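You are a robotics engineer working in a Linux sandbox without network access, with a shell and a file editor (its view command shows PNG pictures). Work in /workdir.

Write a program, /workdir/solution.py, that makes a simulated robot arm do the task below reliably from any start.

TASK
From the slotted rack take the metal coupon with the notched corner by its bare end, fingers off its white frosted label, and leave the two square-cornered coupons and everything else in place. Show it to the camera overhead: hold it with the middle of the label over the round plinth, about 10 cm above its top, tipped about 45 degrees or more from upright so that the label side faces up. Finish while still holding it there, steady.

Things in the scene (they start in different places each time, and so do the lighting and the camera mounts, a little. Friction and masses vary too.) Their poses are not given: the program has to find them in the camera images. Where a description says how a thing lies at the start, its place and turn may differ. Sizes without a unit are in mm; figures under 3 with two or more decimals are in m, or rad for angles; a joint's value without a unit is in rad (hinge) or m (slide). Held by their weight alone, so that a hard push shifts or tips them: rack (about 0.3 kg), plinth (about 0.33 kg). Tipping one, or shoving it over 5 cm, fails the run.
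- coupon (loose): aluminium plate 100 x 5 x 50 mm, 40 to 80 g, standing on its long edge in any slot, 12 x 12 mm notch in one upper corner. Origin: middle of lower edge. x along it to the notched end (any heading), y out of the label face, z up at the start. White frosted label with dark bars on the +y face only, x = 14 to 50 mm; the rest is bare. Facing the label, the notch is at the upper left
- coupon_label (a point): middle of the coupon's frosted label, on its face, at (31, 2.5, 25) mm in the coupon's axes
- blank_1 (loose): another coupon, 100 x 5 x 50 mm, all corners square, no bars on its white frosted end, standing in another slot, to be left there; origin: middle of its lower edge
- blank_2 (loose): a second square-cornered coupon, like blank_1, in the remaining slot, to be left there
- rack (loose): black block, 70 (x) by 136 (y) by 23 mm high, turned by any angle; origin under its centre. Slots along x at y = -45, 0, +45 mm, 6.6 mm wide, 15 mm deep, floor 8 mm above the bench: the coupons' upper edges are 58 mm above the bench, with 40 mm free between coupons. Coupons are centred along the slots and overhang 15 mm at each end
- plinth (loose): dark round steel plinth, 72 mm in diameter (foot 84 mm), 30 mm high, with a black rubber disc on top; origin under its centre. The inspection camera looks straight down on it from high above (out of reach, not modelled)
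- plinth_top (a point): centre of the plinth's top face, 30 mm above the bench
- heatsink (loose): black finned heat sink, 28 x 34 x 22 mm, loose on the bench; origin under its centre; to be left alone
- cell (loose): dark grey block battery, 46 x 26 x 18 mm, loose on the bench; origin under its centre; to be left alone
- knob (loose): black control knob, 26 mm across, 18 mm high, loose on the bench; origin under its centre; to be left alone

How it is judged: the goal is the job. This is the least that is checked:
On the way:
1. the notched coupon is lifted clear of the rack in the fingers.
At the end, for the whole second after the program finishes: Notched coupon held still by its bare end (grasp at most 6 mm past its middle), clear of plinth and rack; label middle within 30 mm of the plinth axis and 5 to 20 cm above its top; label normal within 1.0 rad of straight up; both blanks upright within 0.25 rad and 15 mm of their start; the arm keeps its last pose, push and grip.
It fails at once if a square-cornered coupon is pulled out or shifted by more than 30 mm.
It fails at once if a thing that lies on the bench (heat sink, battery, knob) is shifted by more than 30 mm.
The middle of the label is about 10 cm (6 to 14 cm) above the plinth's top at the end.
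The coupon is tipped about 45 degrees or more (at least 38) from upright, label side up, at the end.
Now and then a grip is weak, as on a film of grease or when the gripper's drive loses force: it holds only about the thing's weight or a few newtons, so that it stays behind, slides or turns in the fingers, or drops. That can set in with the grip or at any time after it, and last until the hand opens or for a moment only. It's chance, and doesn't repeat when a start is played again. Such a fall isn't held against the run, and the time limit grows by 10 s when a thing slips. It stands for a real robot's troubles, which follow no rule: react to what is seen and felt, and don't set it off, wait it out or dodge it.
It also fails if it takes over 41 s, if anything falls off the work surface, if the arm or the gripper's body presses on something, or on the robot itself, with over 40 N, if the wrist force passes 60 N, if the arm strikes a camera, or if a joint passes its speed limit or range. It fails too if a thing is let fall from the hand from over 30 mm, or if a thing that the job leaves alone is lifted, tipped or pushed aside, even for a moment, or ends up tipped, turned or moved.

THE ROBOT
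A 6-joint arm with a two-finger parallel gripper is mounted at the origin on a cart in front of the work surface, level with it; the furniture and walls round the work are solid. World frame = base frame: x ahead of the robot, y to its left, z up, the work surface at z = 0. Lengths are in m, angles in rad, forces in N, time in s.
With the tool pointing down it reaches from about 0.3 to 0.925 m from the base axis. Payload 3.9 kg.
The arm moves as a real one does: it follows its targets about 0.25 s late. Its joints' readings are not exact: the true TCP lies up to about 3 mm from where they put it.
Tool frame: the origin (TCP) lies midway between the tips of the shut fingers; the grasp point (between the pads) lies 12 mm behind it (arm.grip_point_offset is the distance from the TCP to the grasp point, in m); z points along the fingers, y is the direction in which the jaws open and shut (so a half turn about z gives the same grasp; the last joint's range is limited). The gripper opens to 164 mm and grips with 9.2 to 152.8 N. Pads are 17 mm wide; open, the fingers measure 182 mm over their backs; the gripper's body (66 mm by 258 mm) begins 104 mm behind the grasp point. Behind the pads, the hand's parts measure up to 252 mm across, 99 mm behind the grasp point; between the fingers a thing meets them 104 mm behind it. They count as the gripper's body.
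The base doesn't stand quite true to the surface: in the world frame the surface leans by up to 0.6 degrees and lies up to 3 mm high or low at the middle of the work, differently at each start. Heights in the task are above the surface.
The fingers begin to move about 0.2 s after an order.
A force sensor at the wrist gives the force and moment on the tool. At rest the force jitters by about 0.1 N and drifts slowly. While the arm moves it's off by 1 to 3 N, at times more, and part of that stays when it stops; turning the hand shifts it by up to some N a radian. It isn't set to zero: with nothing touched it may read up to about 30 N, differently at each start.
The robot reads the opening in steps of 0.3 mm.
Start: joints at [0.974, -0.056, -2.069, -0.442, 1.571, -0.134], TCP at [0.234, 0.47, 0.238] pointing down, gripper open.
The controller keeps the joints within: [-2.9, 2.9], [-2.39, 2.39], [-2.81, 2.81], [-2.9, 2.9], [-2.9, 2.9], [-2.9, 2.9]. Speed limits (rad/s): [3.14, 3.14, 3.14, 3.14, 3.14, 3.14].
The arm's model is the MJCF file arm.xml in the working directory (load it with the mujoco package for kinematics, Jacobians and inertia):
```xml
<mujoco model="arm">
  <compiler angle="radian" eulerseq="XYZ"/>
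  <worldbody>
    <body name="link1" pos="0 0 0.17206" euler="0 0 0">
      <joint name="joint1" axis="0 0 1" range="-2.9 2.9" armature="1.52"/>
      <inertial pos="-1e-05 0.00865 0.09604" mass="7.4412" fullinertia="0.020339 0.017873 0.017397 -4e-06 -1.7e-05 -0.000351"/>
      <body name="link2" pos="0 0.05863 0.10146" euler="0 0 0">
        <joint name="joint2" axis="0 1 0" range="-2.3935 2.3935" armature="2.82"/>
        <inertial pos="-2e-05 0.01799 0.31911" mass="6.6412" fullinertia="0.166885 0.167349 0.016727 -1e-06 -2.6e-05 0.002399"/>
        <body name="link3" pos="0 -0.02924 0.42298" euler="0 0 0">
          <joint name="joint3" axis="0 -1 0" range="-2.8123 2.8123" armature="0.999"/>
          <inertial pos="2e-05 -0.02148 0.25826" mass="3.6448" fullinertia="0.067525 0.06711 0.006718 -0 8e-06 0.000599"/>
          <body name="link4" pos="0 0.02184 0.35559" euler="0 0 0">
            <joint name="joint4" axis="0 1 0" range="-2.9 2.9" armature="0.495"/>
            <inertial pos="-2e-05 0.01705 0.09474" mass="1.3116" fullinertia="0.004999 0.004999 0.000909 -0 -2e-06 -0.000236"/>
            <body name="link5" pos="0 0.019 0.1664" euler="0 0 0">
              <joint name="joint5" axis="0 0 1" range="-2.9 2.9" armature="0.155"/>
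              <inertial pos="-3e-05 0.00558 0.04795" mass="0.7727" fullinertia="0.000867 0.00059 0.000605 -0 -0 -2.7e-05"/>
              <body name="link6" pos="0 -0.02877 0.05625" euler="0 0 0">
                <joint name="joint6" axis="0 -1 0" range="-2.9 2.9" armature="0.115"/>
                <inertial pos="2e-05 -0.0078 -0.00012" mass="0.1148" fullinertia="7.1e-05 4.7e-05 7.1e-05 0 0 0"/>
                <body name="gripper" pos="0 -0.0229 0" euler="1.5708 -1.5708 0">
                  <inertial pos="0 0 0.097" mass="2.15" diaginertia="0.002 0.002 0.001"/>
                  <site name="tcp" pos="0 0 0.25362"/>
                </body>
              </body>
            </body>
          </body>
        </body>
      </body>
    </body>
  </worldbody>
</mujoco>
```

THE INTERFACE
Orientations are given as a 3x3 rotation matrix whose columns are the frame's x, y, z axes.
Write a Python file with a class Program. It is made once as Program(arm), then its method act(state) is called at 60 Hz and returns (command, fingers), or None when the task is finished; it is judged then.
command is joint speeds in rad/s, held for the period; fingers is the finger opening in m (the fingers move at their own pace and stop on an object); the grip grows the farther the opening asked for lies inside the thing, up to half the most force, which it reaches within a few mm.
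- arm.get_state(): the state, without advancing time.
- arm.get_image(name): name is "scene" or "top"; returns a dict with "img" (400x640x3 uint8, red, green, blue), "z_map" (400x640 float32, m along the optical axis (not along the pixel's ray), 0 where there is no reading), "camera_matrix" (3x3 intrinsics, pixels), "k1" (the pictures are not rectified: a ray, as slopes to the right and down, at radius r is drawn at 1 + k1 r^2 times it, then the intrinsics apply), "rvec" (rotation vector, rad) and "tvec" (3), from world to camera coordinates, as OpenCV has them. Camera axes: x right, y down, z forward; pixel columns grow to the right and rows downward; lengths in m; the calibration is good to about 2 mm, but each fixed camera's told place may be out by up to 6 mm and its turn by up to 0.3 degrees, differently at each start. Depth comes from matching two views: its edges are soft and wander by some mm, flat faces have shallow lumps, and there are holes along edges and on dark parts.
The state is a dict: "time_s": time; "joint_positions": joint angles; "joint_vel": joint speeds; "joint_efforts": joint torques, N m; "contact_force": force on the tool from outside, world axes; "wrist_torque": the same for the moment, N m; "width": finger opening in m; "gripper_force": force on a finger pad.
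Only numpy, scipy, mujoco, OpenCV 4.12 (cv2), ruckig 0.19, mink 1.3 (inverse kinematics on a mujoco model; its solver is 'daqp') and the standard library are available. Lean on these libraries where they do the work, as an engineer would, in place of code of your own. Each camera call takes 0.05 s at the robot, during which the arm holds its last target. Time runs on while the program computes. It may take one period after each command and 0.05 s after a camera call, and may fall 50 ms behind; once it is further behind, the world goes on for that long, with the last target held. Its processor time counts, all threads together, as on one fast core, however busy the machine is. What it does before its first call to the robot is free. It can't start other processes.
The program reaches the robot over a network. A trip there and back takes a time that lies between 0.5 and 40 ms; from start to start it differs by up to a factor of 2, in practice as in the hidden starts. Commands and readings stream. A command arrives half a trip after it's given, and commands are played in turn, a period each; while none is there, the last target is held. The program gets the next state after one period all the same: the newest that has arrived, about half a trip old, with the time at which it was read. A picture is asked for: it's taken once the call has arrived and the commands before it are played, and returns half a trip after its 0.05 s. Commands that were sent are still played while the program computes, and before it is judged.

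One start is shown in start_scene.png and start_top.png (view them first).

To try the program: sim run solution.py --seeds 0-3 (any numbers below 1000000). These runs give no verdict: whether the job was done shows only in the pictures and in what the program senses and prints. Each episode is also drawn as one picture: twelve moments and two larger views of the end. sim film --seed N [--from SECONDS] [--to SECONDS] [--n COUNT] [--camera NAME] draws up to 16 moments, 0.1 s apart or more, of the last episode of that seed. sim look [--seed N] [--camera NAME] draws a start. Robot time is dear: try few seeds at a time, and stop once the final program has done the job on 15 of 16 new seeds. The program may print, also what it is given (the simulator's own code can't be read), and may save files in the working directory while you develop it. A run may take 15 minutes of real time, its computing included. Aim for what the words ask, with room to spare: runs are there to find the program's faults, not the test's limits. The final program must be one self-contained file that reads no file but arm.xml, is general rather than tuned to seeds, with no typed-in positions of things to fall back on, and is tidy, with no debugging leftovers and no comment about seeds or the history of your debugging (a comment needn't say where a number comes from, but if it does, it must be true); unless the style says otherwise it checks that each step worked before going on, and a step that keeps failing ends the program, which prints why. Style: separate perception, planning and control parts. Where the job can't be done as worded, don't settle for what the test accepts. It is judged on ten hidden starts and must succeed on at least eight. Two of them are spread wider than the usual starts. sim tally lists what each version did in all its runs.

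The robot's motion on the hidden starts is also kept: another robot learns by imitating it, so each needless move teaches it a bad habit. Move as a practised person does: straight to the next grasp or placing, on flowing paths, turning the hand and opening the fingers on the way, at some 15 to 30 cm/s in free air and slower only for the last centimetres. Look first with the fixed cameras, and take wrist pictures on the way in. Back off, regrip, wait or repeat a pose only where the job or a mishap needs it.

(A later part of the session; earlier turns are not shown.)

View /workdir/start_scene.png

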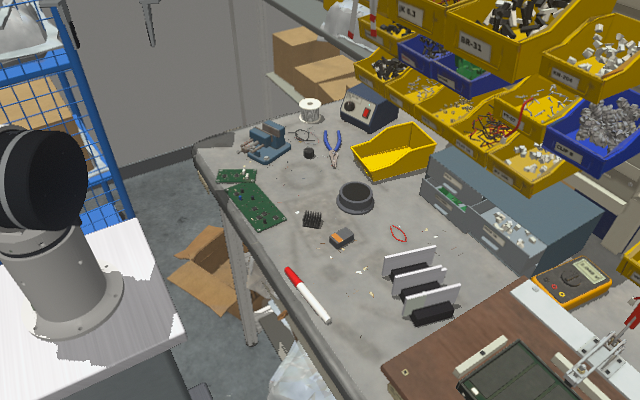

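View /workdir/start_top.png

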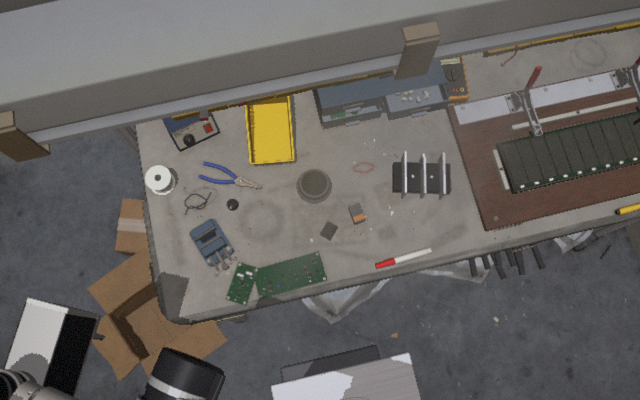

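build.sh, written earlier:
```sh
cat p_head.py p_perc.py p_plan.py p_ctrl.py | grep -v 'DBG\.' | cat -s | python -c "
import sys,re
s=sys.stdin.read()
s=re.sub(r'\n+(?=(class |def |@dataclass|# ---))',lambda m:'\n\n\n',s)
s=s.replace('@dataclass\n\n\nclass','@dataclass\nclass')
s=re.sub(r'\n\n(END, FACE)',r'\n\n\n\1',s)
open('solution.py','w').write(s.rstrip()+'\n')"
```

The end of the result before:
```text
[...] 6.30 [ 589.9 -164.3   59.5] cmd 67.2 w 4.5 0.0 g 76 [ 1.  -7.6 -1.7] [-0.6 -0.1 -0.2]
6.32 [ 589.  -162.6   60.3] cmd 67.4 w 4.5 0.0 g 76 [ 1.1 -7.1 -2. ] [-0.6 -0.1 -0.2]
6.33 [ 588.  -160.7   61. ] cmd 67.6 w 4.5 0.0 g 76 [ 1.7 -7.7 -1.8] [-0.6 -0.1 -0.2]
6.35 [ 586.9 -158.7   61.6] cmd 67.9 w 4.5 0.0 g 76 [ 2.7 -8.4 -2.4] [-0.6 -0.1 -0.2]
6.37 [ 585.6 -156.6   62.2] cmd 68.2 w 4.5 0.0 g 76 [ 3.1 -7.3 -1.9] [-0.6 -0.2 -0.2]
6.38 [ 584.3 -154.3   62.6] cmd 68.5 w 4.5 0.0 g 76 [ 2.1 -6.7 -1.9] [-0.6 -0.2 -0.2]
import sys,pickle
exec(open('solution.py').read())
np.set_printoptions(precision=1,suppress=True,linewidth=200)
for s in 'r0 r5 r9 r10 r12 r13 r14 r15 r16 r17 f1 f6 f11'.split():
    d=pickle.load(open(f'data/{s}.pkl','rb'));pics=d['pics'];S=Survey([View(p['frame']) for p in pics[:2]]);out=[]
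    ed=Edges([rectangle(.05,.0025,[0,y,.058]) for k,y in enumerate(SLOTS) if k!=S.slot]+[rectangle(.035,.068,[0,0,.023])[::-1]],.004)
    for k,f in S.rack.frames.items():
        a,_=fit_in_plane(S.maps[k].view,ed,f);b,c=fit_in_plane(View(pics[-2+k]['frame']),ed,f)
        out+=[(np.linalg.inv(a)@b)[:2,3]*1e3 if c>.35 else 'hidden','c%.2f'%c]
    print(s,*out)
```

```bash
cd /workdir && sh build.sh; grep -c DBG solution.py; md5sum solution.py; sim run solution.py --seeds 200-203
```

```text
0
3d8675529cf5fc8d9ecf9048406d8d01  solution.py
seed 200: ran (10.92 s, 0.7 s of it while the program computed)
  peaks (forces smoothed over 0.04 s; joint_speed as a share of its limit): {'wrist_N': 4.17, 'joint_speed': 0.43}
  printed:
    Showing the label 6 mm from the plinth's axis, 104 mm above its top, tipped 54 degrees.
seed 201: ran (9.52 s, 0.48 s of it while the program computed)
  peaks (forces smoothed over 0.04 s; joint_speed as a share of its limit): {'wrist_N': 2.43, 'joint_speed': 0.32}
  printed:
    Showing the label 2 mm from the plinth's axis, 99 mm above its top, tipped 54 degrees.
seed 202: ran (9.41 s, 0.69 s of it while the program computed)
  peaks (forces smoothed over 0.04 s; joint_speed as a share of its limit): {'wrist_N': 1.7, 'joint_speed': 0.34}
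  printed:
    Showing the label 1 mm from the plinth's axis, 100 mm above its top, tipped 54 degrees.
seed 203: ran (9.43 s, 0.62 s of it while the program computed)
  peaks (forces smoothed over 0.04 s; joint_speed as a share of its limit): {'wrist_N': 2.0, 'joint_speed': 0.37}
  printed:
    Showing the label 1 mm from the plinth's axis, 100 mm above its top, tipped 54 degrees.
seed 200 drawn, picture: /workdir/pics/film_81_200.png
seed 201 drawn, picture: /workdir/pics/film_81_201.png
seed 202 drawn, picture: /workdir/pics/film_81_202.png
seed 203 drawn, picture: /workdir/pics/film_81_203.png
4 run
```

View /workdir/pics/film_81_200.png

View /workdir/pics/film_81_201.png

View /workdir/pics/film_81_202.png

View /workdir/pics/film_81_203.png

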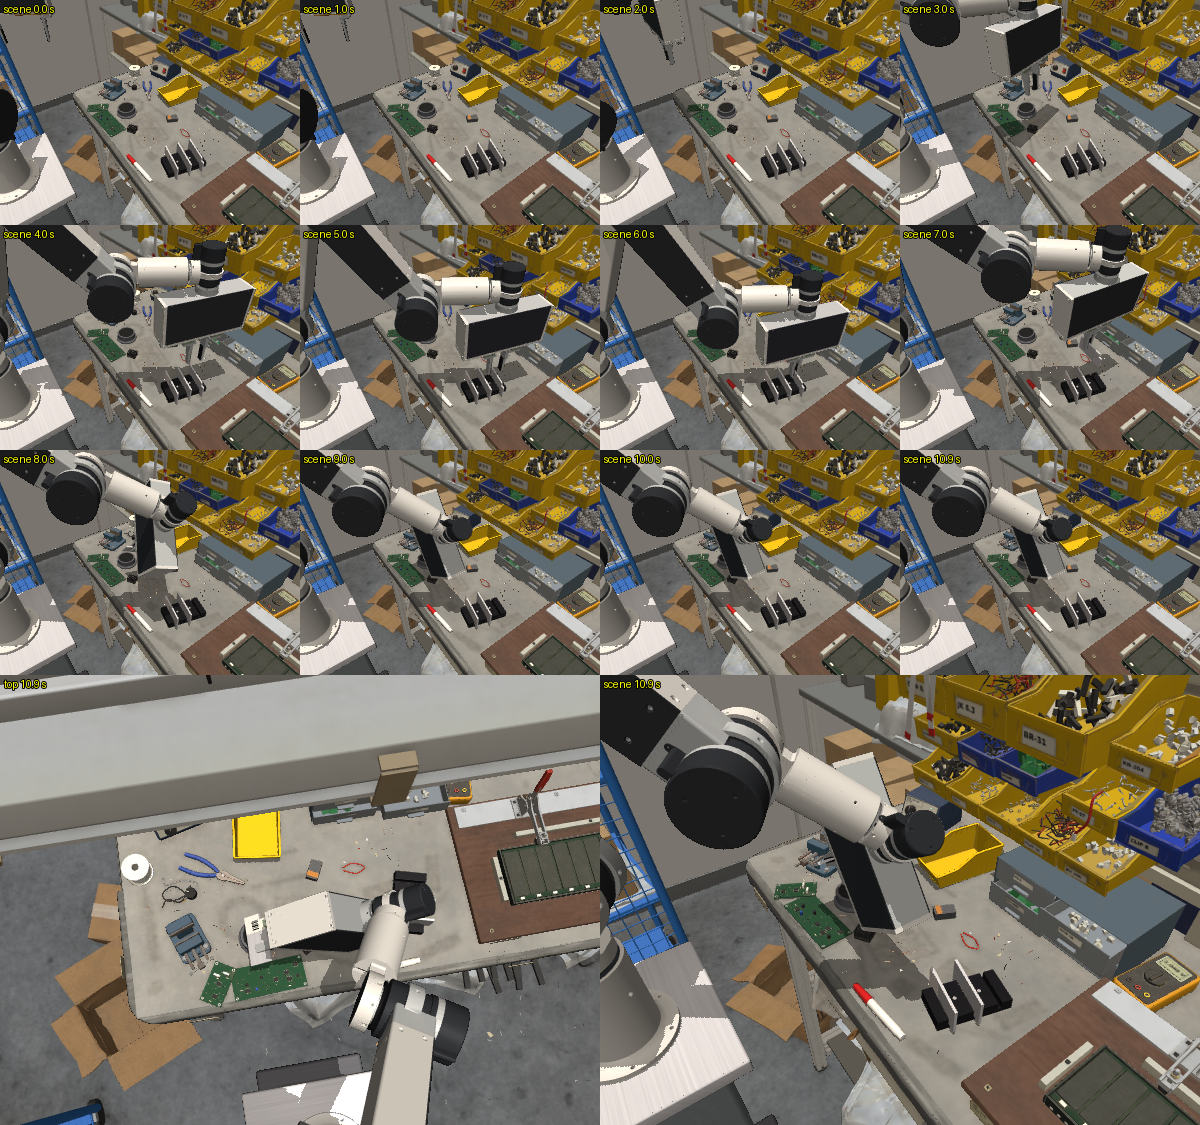

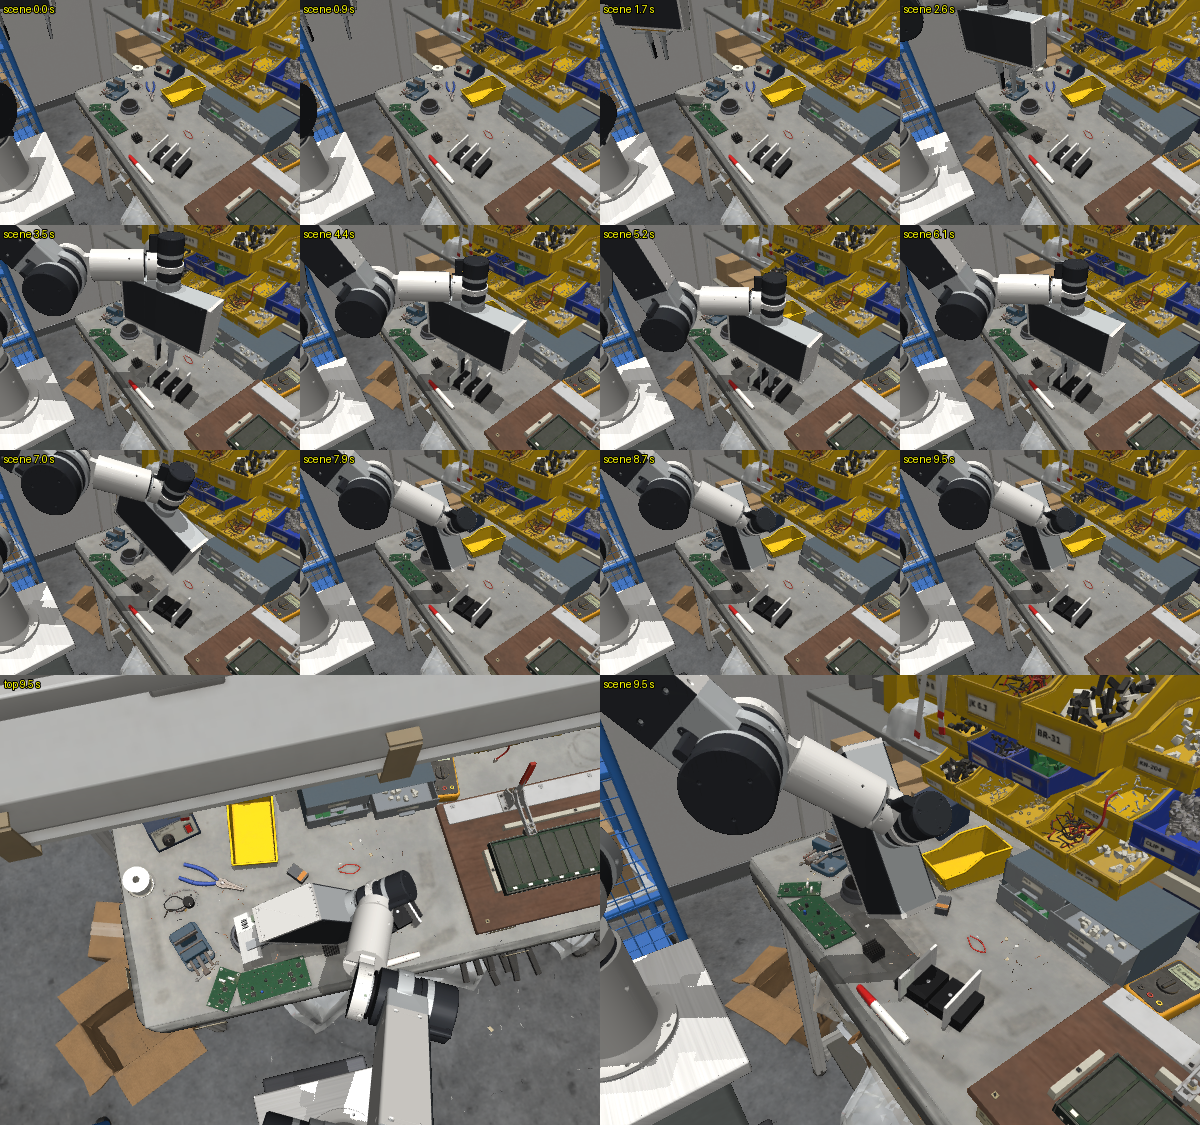

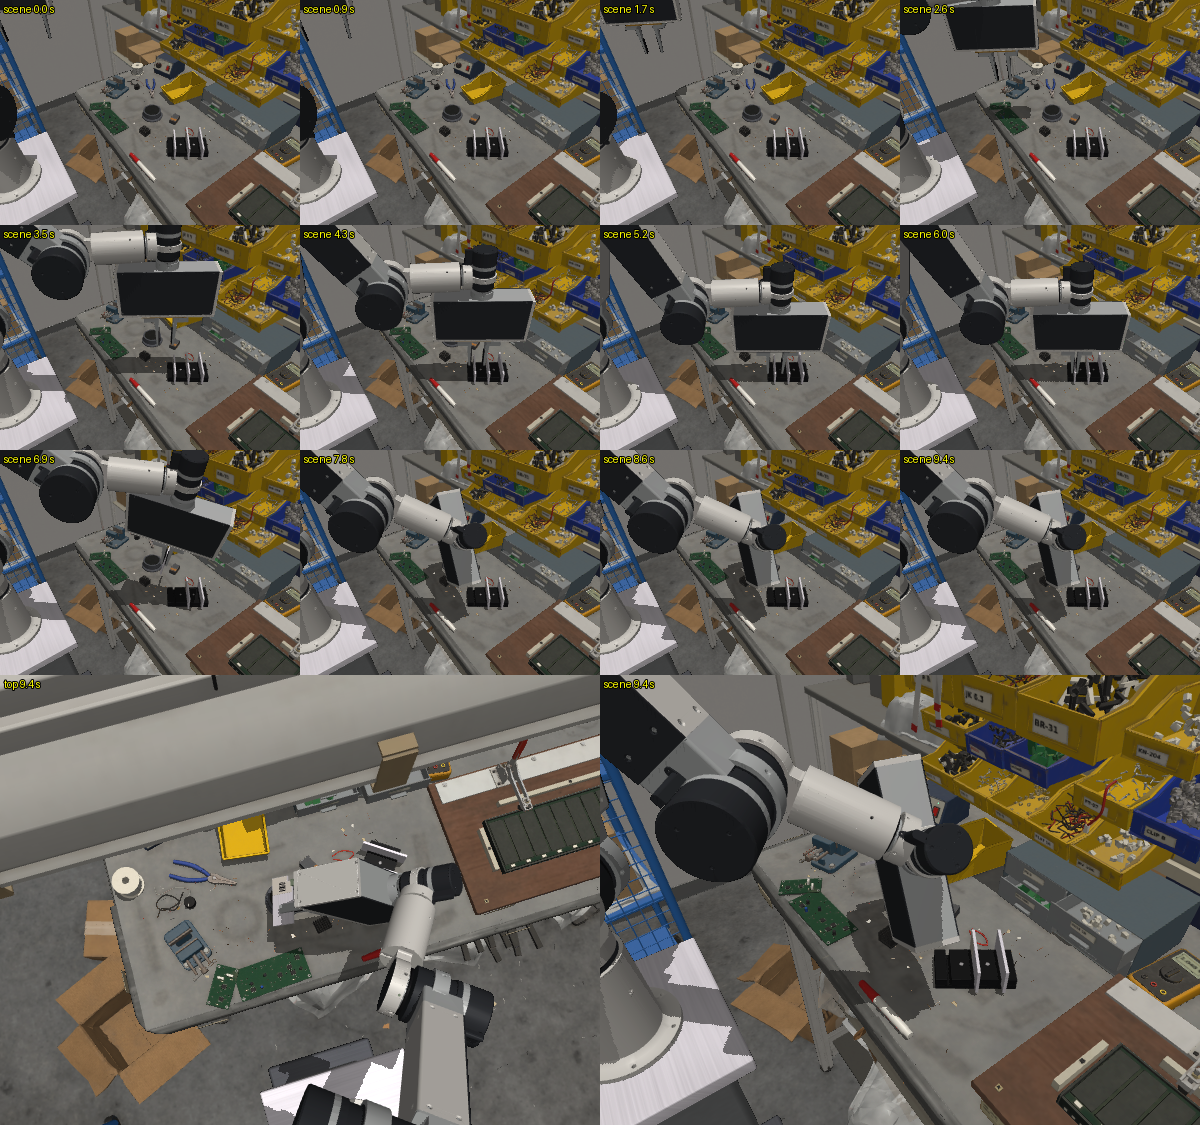

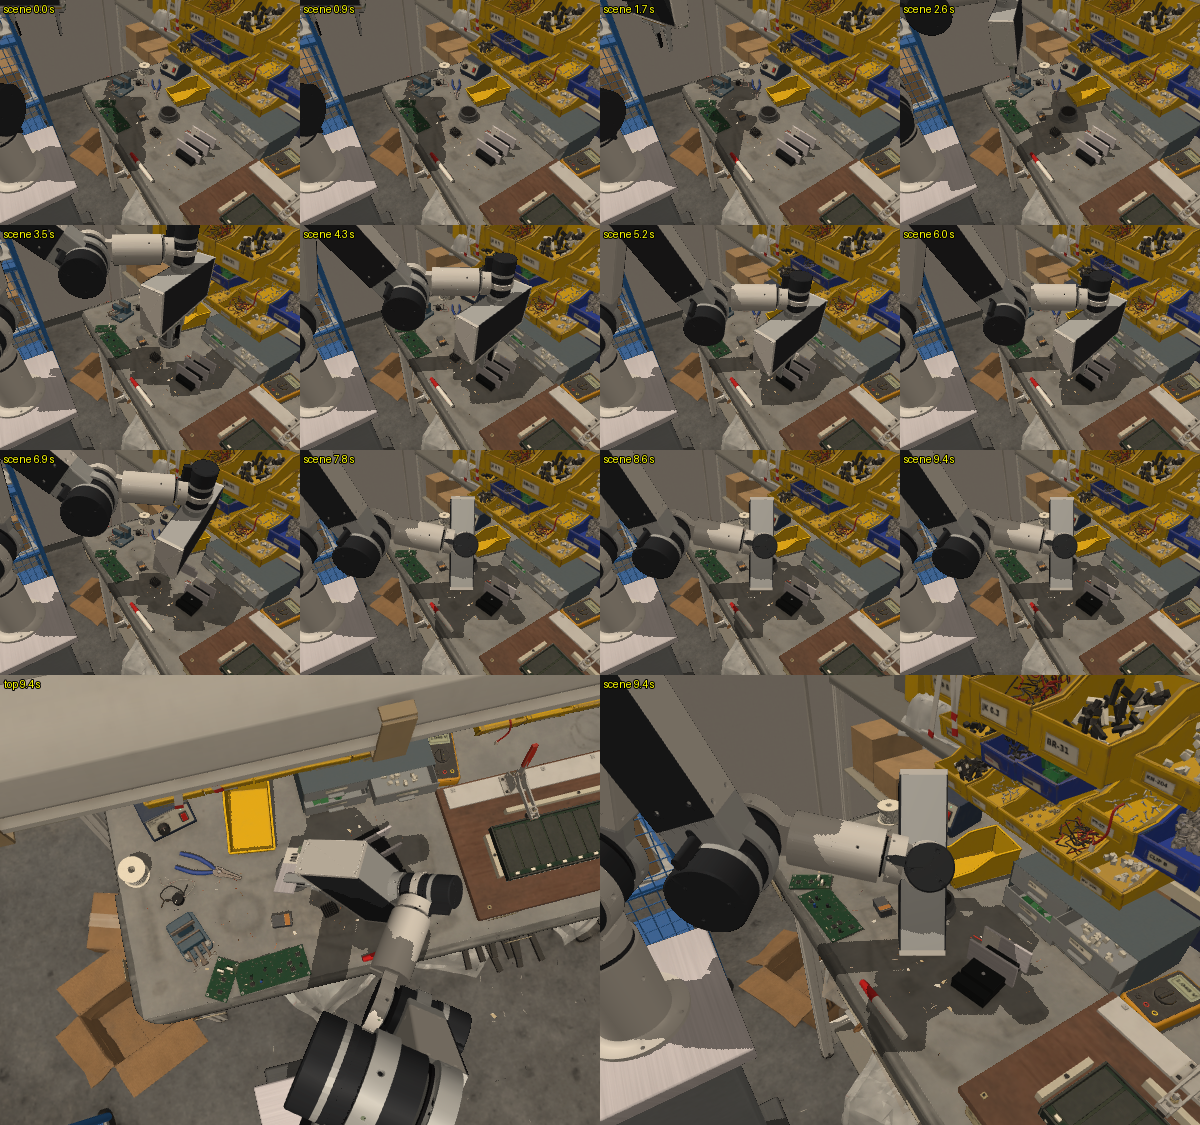

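```bash
cd /workdir && sim run solution.py --seeds 204-207
```

```text
seed 204: ran (9.8 s, 0.61 s of it while the program computed)
  peaks (forces smoothed over 0.04 s; joint_speed as a share of its limit): {'wrist_N': 1.64, 'joint_speed': 0.46}
  printed:
    Showing the label 2 mm from the plinth's axis, 99 mm above its top, tipped 54 degrees.
seed 205: ran (10.15 s, 0.82 s of it while the program computed)
  peaks (forces smoothed over 0.04 s; joint_speed as a share of its limit): {'wrist_N': 4.07, 'joint_speed': 0.43}
  printed:
    Showing the label 2 mm from the plinth's axis, 100 mm above its top, tipped 54 degrees.
seed 206: ran (9.94 s, 0.79 s of it while the program computed)
  peaks (forces smoothed over 0.04 s; joint_speed as a share of its limit): {'wrist_N': 1.84, 'joint_speed': 0.46}
  printed:
    Showing the label 0 mm from the plinth's axis, 100 mm above its top, tipped 54 degrees.
seed 207: ran (9.9 s, 0.62 s of it while the program computed)
  peaks (forces smoothed over 0.04 s; joint_speed as a share of its limit): {'wrist_N': 2.01, 'joint_speed': 0.25}
  printed:
    Showing the label 1 mm from the plinth's axis, 100 mm above its top, tipped 54 degrees.
seed 204 drawn, picture: /workdir/pics/film_85_204.png
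seed 205 drawn, picture: /workdir/pics/film_85_205.png
seed 206 drawn, picture: /workdir/pics/film_85_206.png
seed 207 drawn, picture: /workdir/pics/film_85_207.png
4 run
```

```bash
cd /workdir && cat > ends.py <<'E'
import sys,cv2,glob,numpy as np
rows=[]
for s in sys.argv[2:]:
    im=cv2.imread(sorted(glob.glob(f'pics/film_*_{s}.png'))[-1])
    first=cv2.resize(im[60:200,70:250],None,fx=2.5,fy=2.5,interpolation=cv2.INTER_CUBIC)
    top=cv2.resize(im[810:1010,190:450],(455,350),interpolation=cv2.INTER_CUBIC)
    sc=cv2.resize(im[795:1075,740:1100],(450,350),interpolation=cv2.INTER_CUBIC)
    r=np.hstack([first,top,sc]);cv2.putText(r,s,(5,25),0,.8,(0,255,255),2);rows.append(r)
cv2.imwrite(sys.argv[1],np.vstack(rows))
E
python ends.py pics/e1.png 204 205 206 207
```

View /workdir/pics/e1.png

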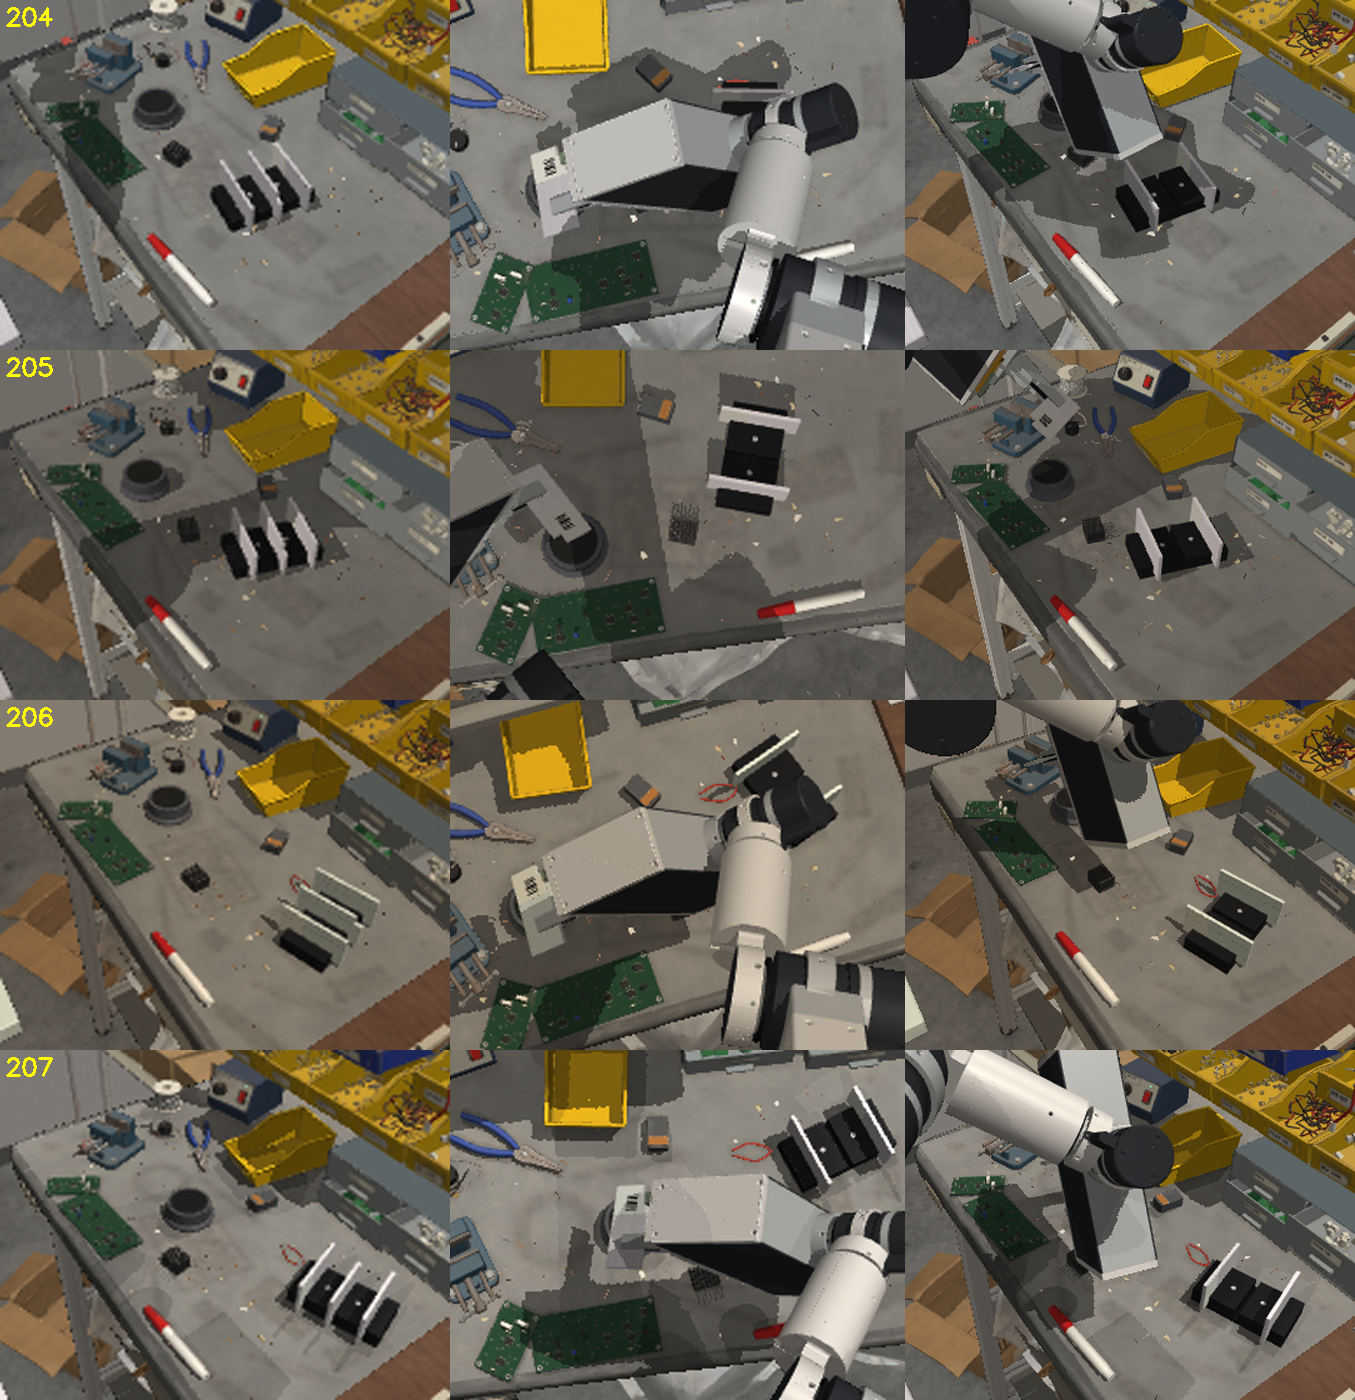

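```bash
cd /workdir && sim run solution.py --seeds 208-211 && python ends.py pics/e2.png 208 209 210 211
```

View /workdir/pics/e2.png

```text
seed 208: ran (10.38 s, 0.57 s of it while the program computed)
  peaks (forces smoothed over 0.04 s; joint_speed as a share of its limit): {'wrist_N': 2.11, 'joint_speed': 0.24}
  printed:
    Showing the label 4 mm from the plinth's axis, 98 mm above its top, tipped 54 degrees.
seed 209: ran (9.59 s, 0.61 s of it while the program computed)
  peaks (forces smoothed over 0.04 s; joint_speed as a share of its limit): {'wrist_N': 3.24, 'joint_speed': 0.36}
  printed:
    Showing the label 3 mm from the plinth's axis, 112 mm above its top, tipped 49 degrees.
seed 210: ran (10.92 s, 0.64 s of it while the program computed)
  peaks (forces smoothed over 0.04 s; joint_speed as a share of its limit): {'wrist_N': 1.66, 'joint_speed': 0.28}
  printed:
    Showing the label 6 mm from the plinth's axis, 96 mm above its top, tipped 54 degrees.
seed 211: ran (9.8 s, 0.57 s of it while the program computed)
  peaks (forces smoothed over 0.04 s; joint_speed as a share of its limit): {'wrist_N': 2.03, 'joint_speed': 0.36}
  printed:
    Showing the label 1 mm from the plinth's axis, 100 mm above its top, tipped 54 degrees.
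seed 208 drawn, picture: /workdir/pics/film_89_208.png
seed 209 drawn, picture: /workdir/pics/film_89_209.png
seed 210 drawn, picture: /workdir/pics/film_89_210.png
seed 211 drawn, picture: /workdir/pics/film_89_211.png
4 run
```

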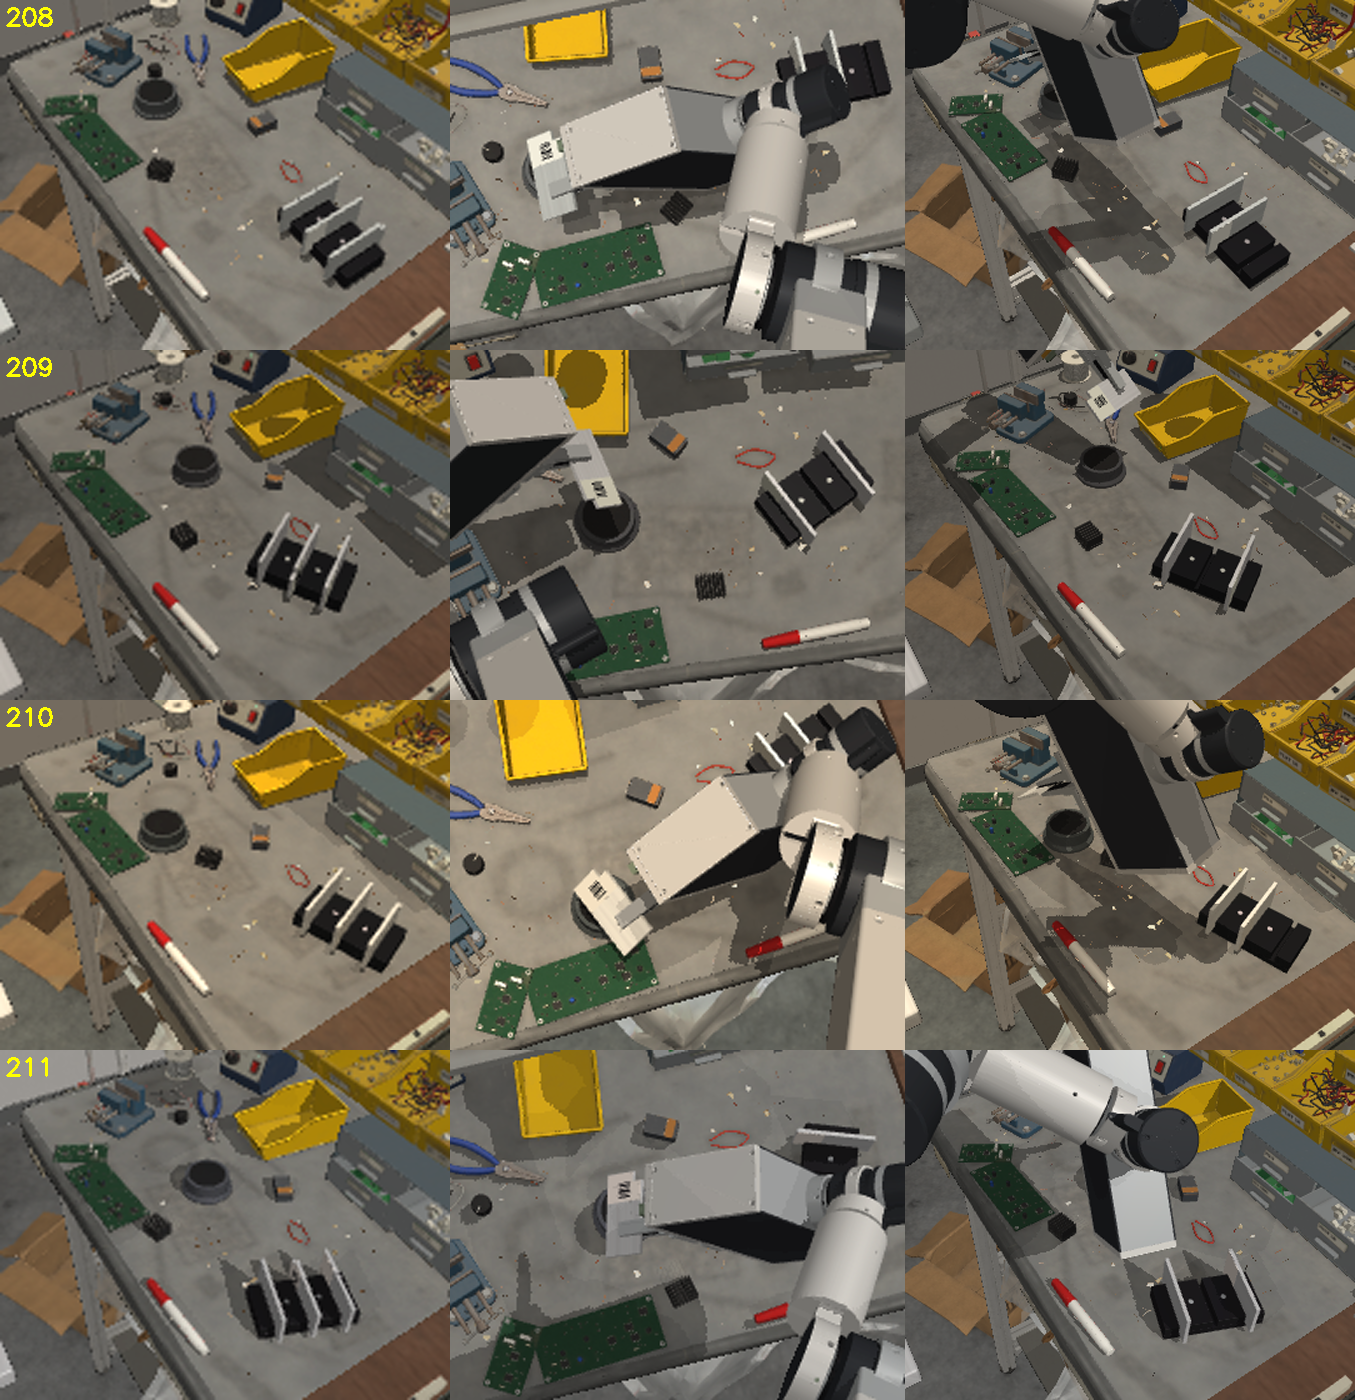

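```bash
cd /workdir && sim run solution.py --seeds 212-215 && python ends.py pics/e3.png 212 213 214 215
```

View /workdir/pics/e3.png

```text
seed 212: ran (10.21 s, 0.74 s of it while the program computed)
  peaks (forces smoothed over 0.04 s; joint_speed as a share of its limit): {'wrist_N': 2.08, 'joint_speed': 0.43}
  printed:
    Showing the label 4 mm from the plinth's axis, 99 mm above its top, tipped 54 degrees.
seed 213: ran (9.34 s, 0.6 s of it while the program computed)
  peaks (forces smoothed over 0.04 s; joint_speed as a share of its limit): {'wrist_N': 2.19, 'joint_speed': 0.36}
  printed:
    Showing the label 2 mm from the plinth's axis, 98 mm above its top, tipped 54 degrees.
seed 214: ran (10.32 s, 0.6 s of it while the program computed)
  peaks (forces smoothed over 0.04 s; joint_speed as a share of its limit): {'wrist_N': 1.92, 'joint_speed': 0.43}
  printed:
    Showing the label 2 mm from the plinth's axis, 100 mm above its top, tipped 54 degrees.
seed 215: ran (10.07 s, 0.89 s of it while the program computed)
  peaks (forces smoothed over 0.04 s; joint_speed as a share of its limit): {'wrist_N': 3.07, 'joint_speed': 0.27}
  printed:
    Showing the label 2 mm from the plinth's axis, 101 mm above its top, tipped 54 degrees.
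seed 212 drawn, picture: /workdir/pics/film_93_212.png
seed 213 drawn, picture: /workdir/pics/film_93_213.png
seed 214 drawn, picture: /workdir/pics/film_93_214.png
seed 215 drawn, picture: /workdir/pics/film_93_215.png
4 run
```

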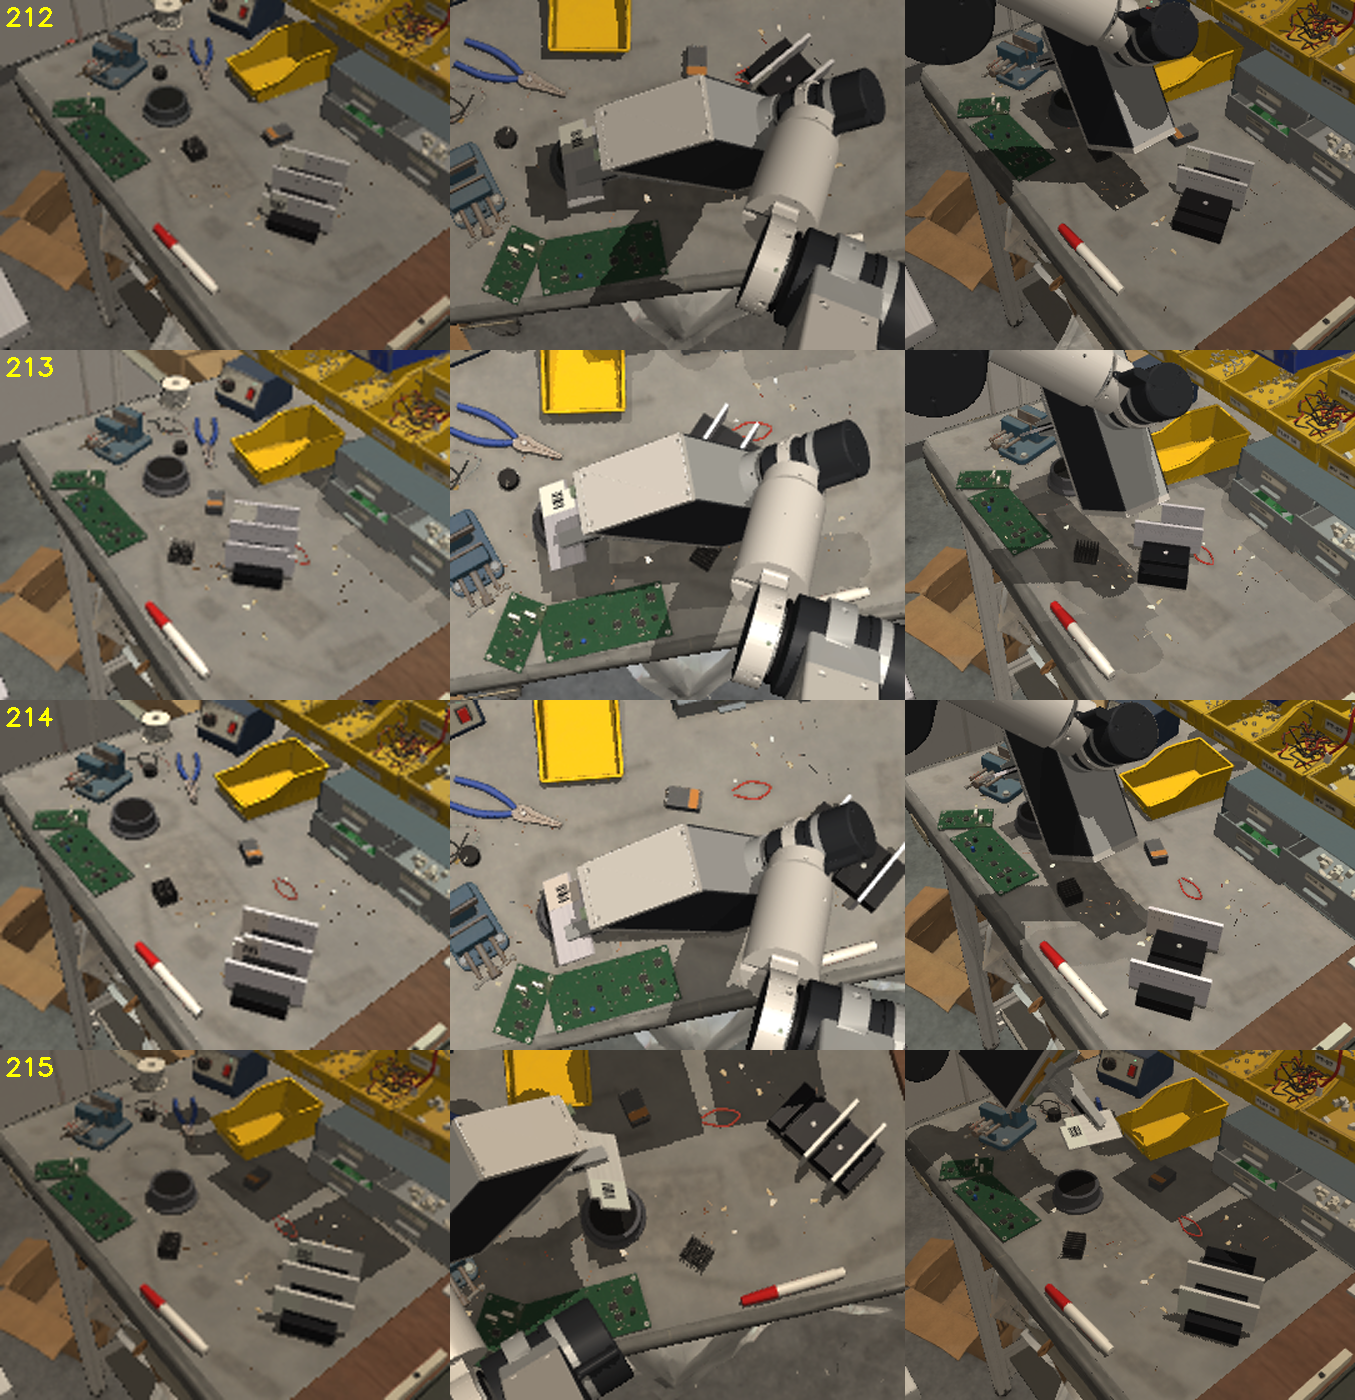

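```bash
cd /workdir && md5sum solution.py; grep -n -i "seed \|debug\|DBG\|pickle\|open(\|LAST\|TODO" solution.py; grep -n "^import\|^from" solution.py; python -m pyflakes solution.py 2>&1 | head; sim tally | tail -70
```

```bash
cd /workdir && grep -n "#" solution.py | cut -c1-160
```

```text
3d8675529cf5fc8d9ecf9048406d8d01  solution.py
700:        """Joint angles near the seed for a tool pose, or None."""
772:            seed = joints[-1] + advance * (self.end - self.start)
785:    def timed(self, first_speed=FREE_SPEED, last_speed=FREE_SPEED, top_speed=FREE_SPEED):
792:        speed = np.minimum(first_speed + 2 * covered, last_speed + 2 * (lengths.sum() - covered))
808:    entry: np.ndarray       # from there back to where the last, straight stretch begins
877:        """Joint angles for a tool pose, from a seed that already faces it."""
878:        seed = q.copy()
1147:        if not (yield from control.play(path.timed(last_speed=0.12))):
6:import copy
7:import itertools
8:from collections import deque
9:from dataclasses import dataclass
10:from functools import cached_property
12:import cv2
13:import mink
14:import mujoco
15:import numpy as np
16:import ruckig
17:from scipy import ndimage, optimize
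18:from scipy.interpolate import BSpline, CubicSpline
19:from scipy.spatial import cKDTree
20:from scipy.spatial.transform import Rotation
versions 1-4: 20 runs
version 5, dev.py: 4 runs, on seeds 1-4; peak wrist force 0 N, highest fall 0 mm, largest shift of a thing to be left alone 0 mm
version 6, dev.py: 4 runs, on seeds 1-4; peak wrist force 4 N, highest fall 88 mm, largest shift of a thing to be left alone 19 mm
version 7, dev.py: 6 runs, on seeds 12-17; peak wrist force 4 N, highest fall 0 mm, largest shift of a thing to be left alone 1 mm
version 8, cap.py: 20 runs, on seeds 100-119; peak wrist force 0 N, highest fall 0 mm, largest shift of a thing to be left alone 0 mm
version 9, dev.py: 4 runs, on seeds 3,6,8,11; peak wrist force 16 N, highest fall 87 mm, largest shift of a thing to be left alone 10 mm
version 10, dev.py: 4 runs, on seeds 0,6-8; peak wrist force 60 N, highest fall 66 mm, largest shift of a thing to be left alone 1 mm
version 11, dev.py: 1 runs, on seeds 0; peak wrist force 24 N, highest fall 32 mm, largest shift of a thing to be left alone 1 mm
version 12, dev.py: 4 runs, on seeds 1,5,8-9; peak wrist force 39 N, highest fall 65 mm, largest shift of a thing to be left alone 6 mm
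version 13, dev.py: 4 runs, on seeds 5-6,9,11; peak wrist force 44 N, highest fall 46 mm, largest shift of a thing to be left alone 1 mm
version 14, dev.py: 4 runs, on seeds 0,8-10; peak wrist force 66 N, highest fall 90 mm, largest shift of a thing to be left alone 1 mm
version 15, dev.py: 2 runs, on seeds 0,8; peak wrist force 6 N, highest fall 42 mm, largest shift of a thing to be left alone 1 mm
version 16, solution.py as it stands: 16 runs, on seeds 200-215; peak wrist force 4 N, highest fall 0 mm, largest shift of a thing to be left alone 2 mm
```

```text
28:# Sizes of the things, in m.
38:# The hand in the tool frame: its body as a (low, high) box, and the black panels on the body's
39:# long sides as x of the face, half length and z of the edge nearest the fingers.
70:# ---------------------------------------------------------------- perception
327:    # The long sides say little about the place along them, so the ends get a search of their own.
340:    if abs(camera[0]) - PANEL[0] > 0.05 * np.linalg.norm(camera):   # not edge-on
462:            weight = np.eye(3) - 0.7 * np.outer(sight, sight)   # depth is the least sure
659:# ------------------------------------------------------------------ planning
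661:GRASP_ALONG = -0.020       # coupon x of the grasp; the label begins at +0.014
662:GRASP_DEPTH = 0.025        # how far the fingertips reach down the coupon's faces
663:PINCH_OPENING = 0.036      # puts the fingers in the middle of the gaps between the coupons
664:TIP_GAP = 0.0018           # between the fingertips and what a fallen coupon lies on
666:# Ways to show the label as (tip from upright, extra height, penalty); the second leaves more
667:# room under the hand.
671:LEAST_ROOM, ROOM_IN_CLUTTER = 0.12, 0.6   # shares of a margin that must stay free
807:    tool: np.ndarray        # tool pose on the coupon
808:    entry: np.ndarray       # from there back to where the last, straight stretch begins
810:    width: float            # of the coupon between the pads
811:    penalty: float          # grasps of equal penalty differ by a half turn of the hand
827:    ways = []   # (jaw axis, finger direction, offset of the fingertips, way back, width), in the coupon's axes
828:    # Across the edges only with the label up: the hand cannot turn far enough to bring it up otherwise.
992:# ------------------------------------------------------------------- control
998:    PICTURE_AGE = 0.05     # s from a picture to the first state after it
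999:    FIRM_GRIP = 12.0       # N
1076:# ------------------------------------------------------------------- the job
1085:    LIFT_OFF_PERIODS = 21  # the coupon is still in its slot after a stop within these
```

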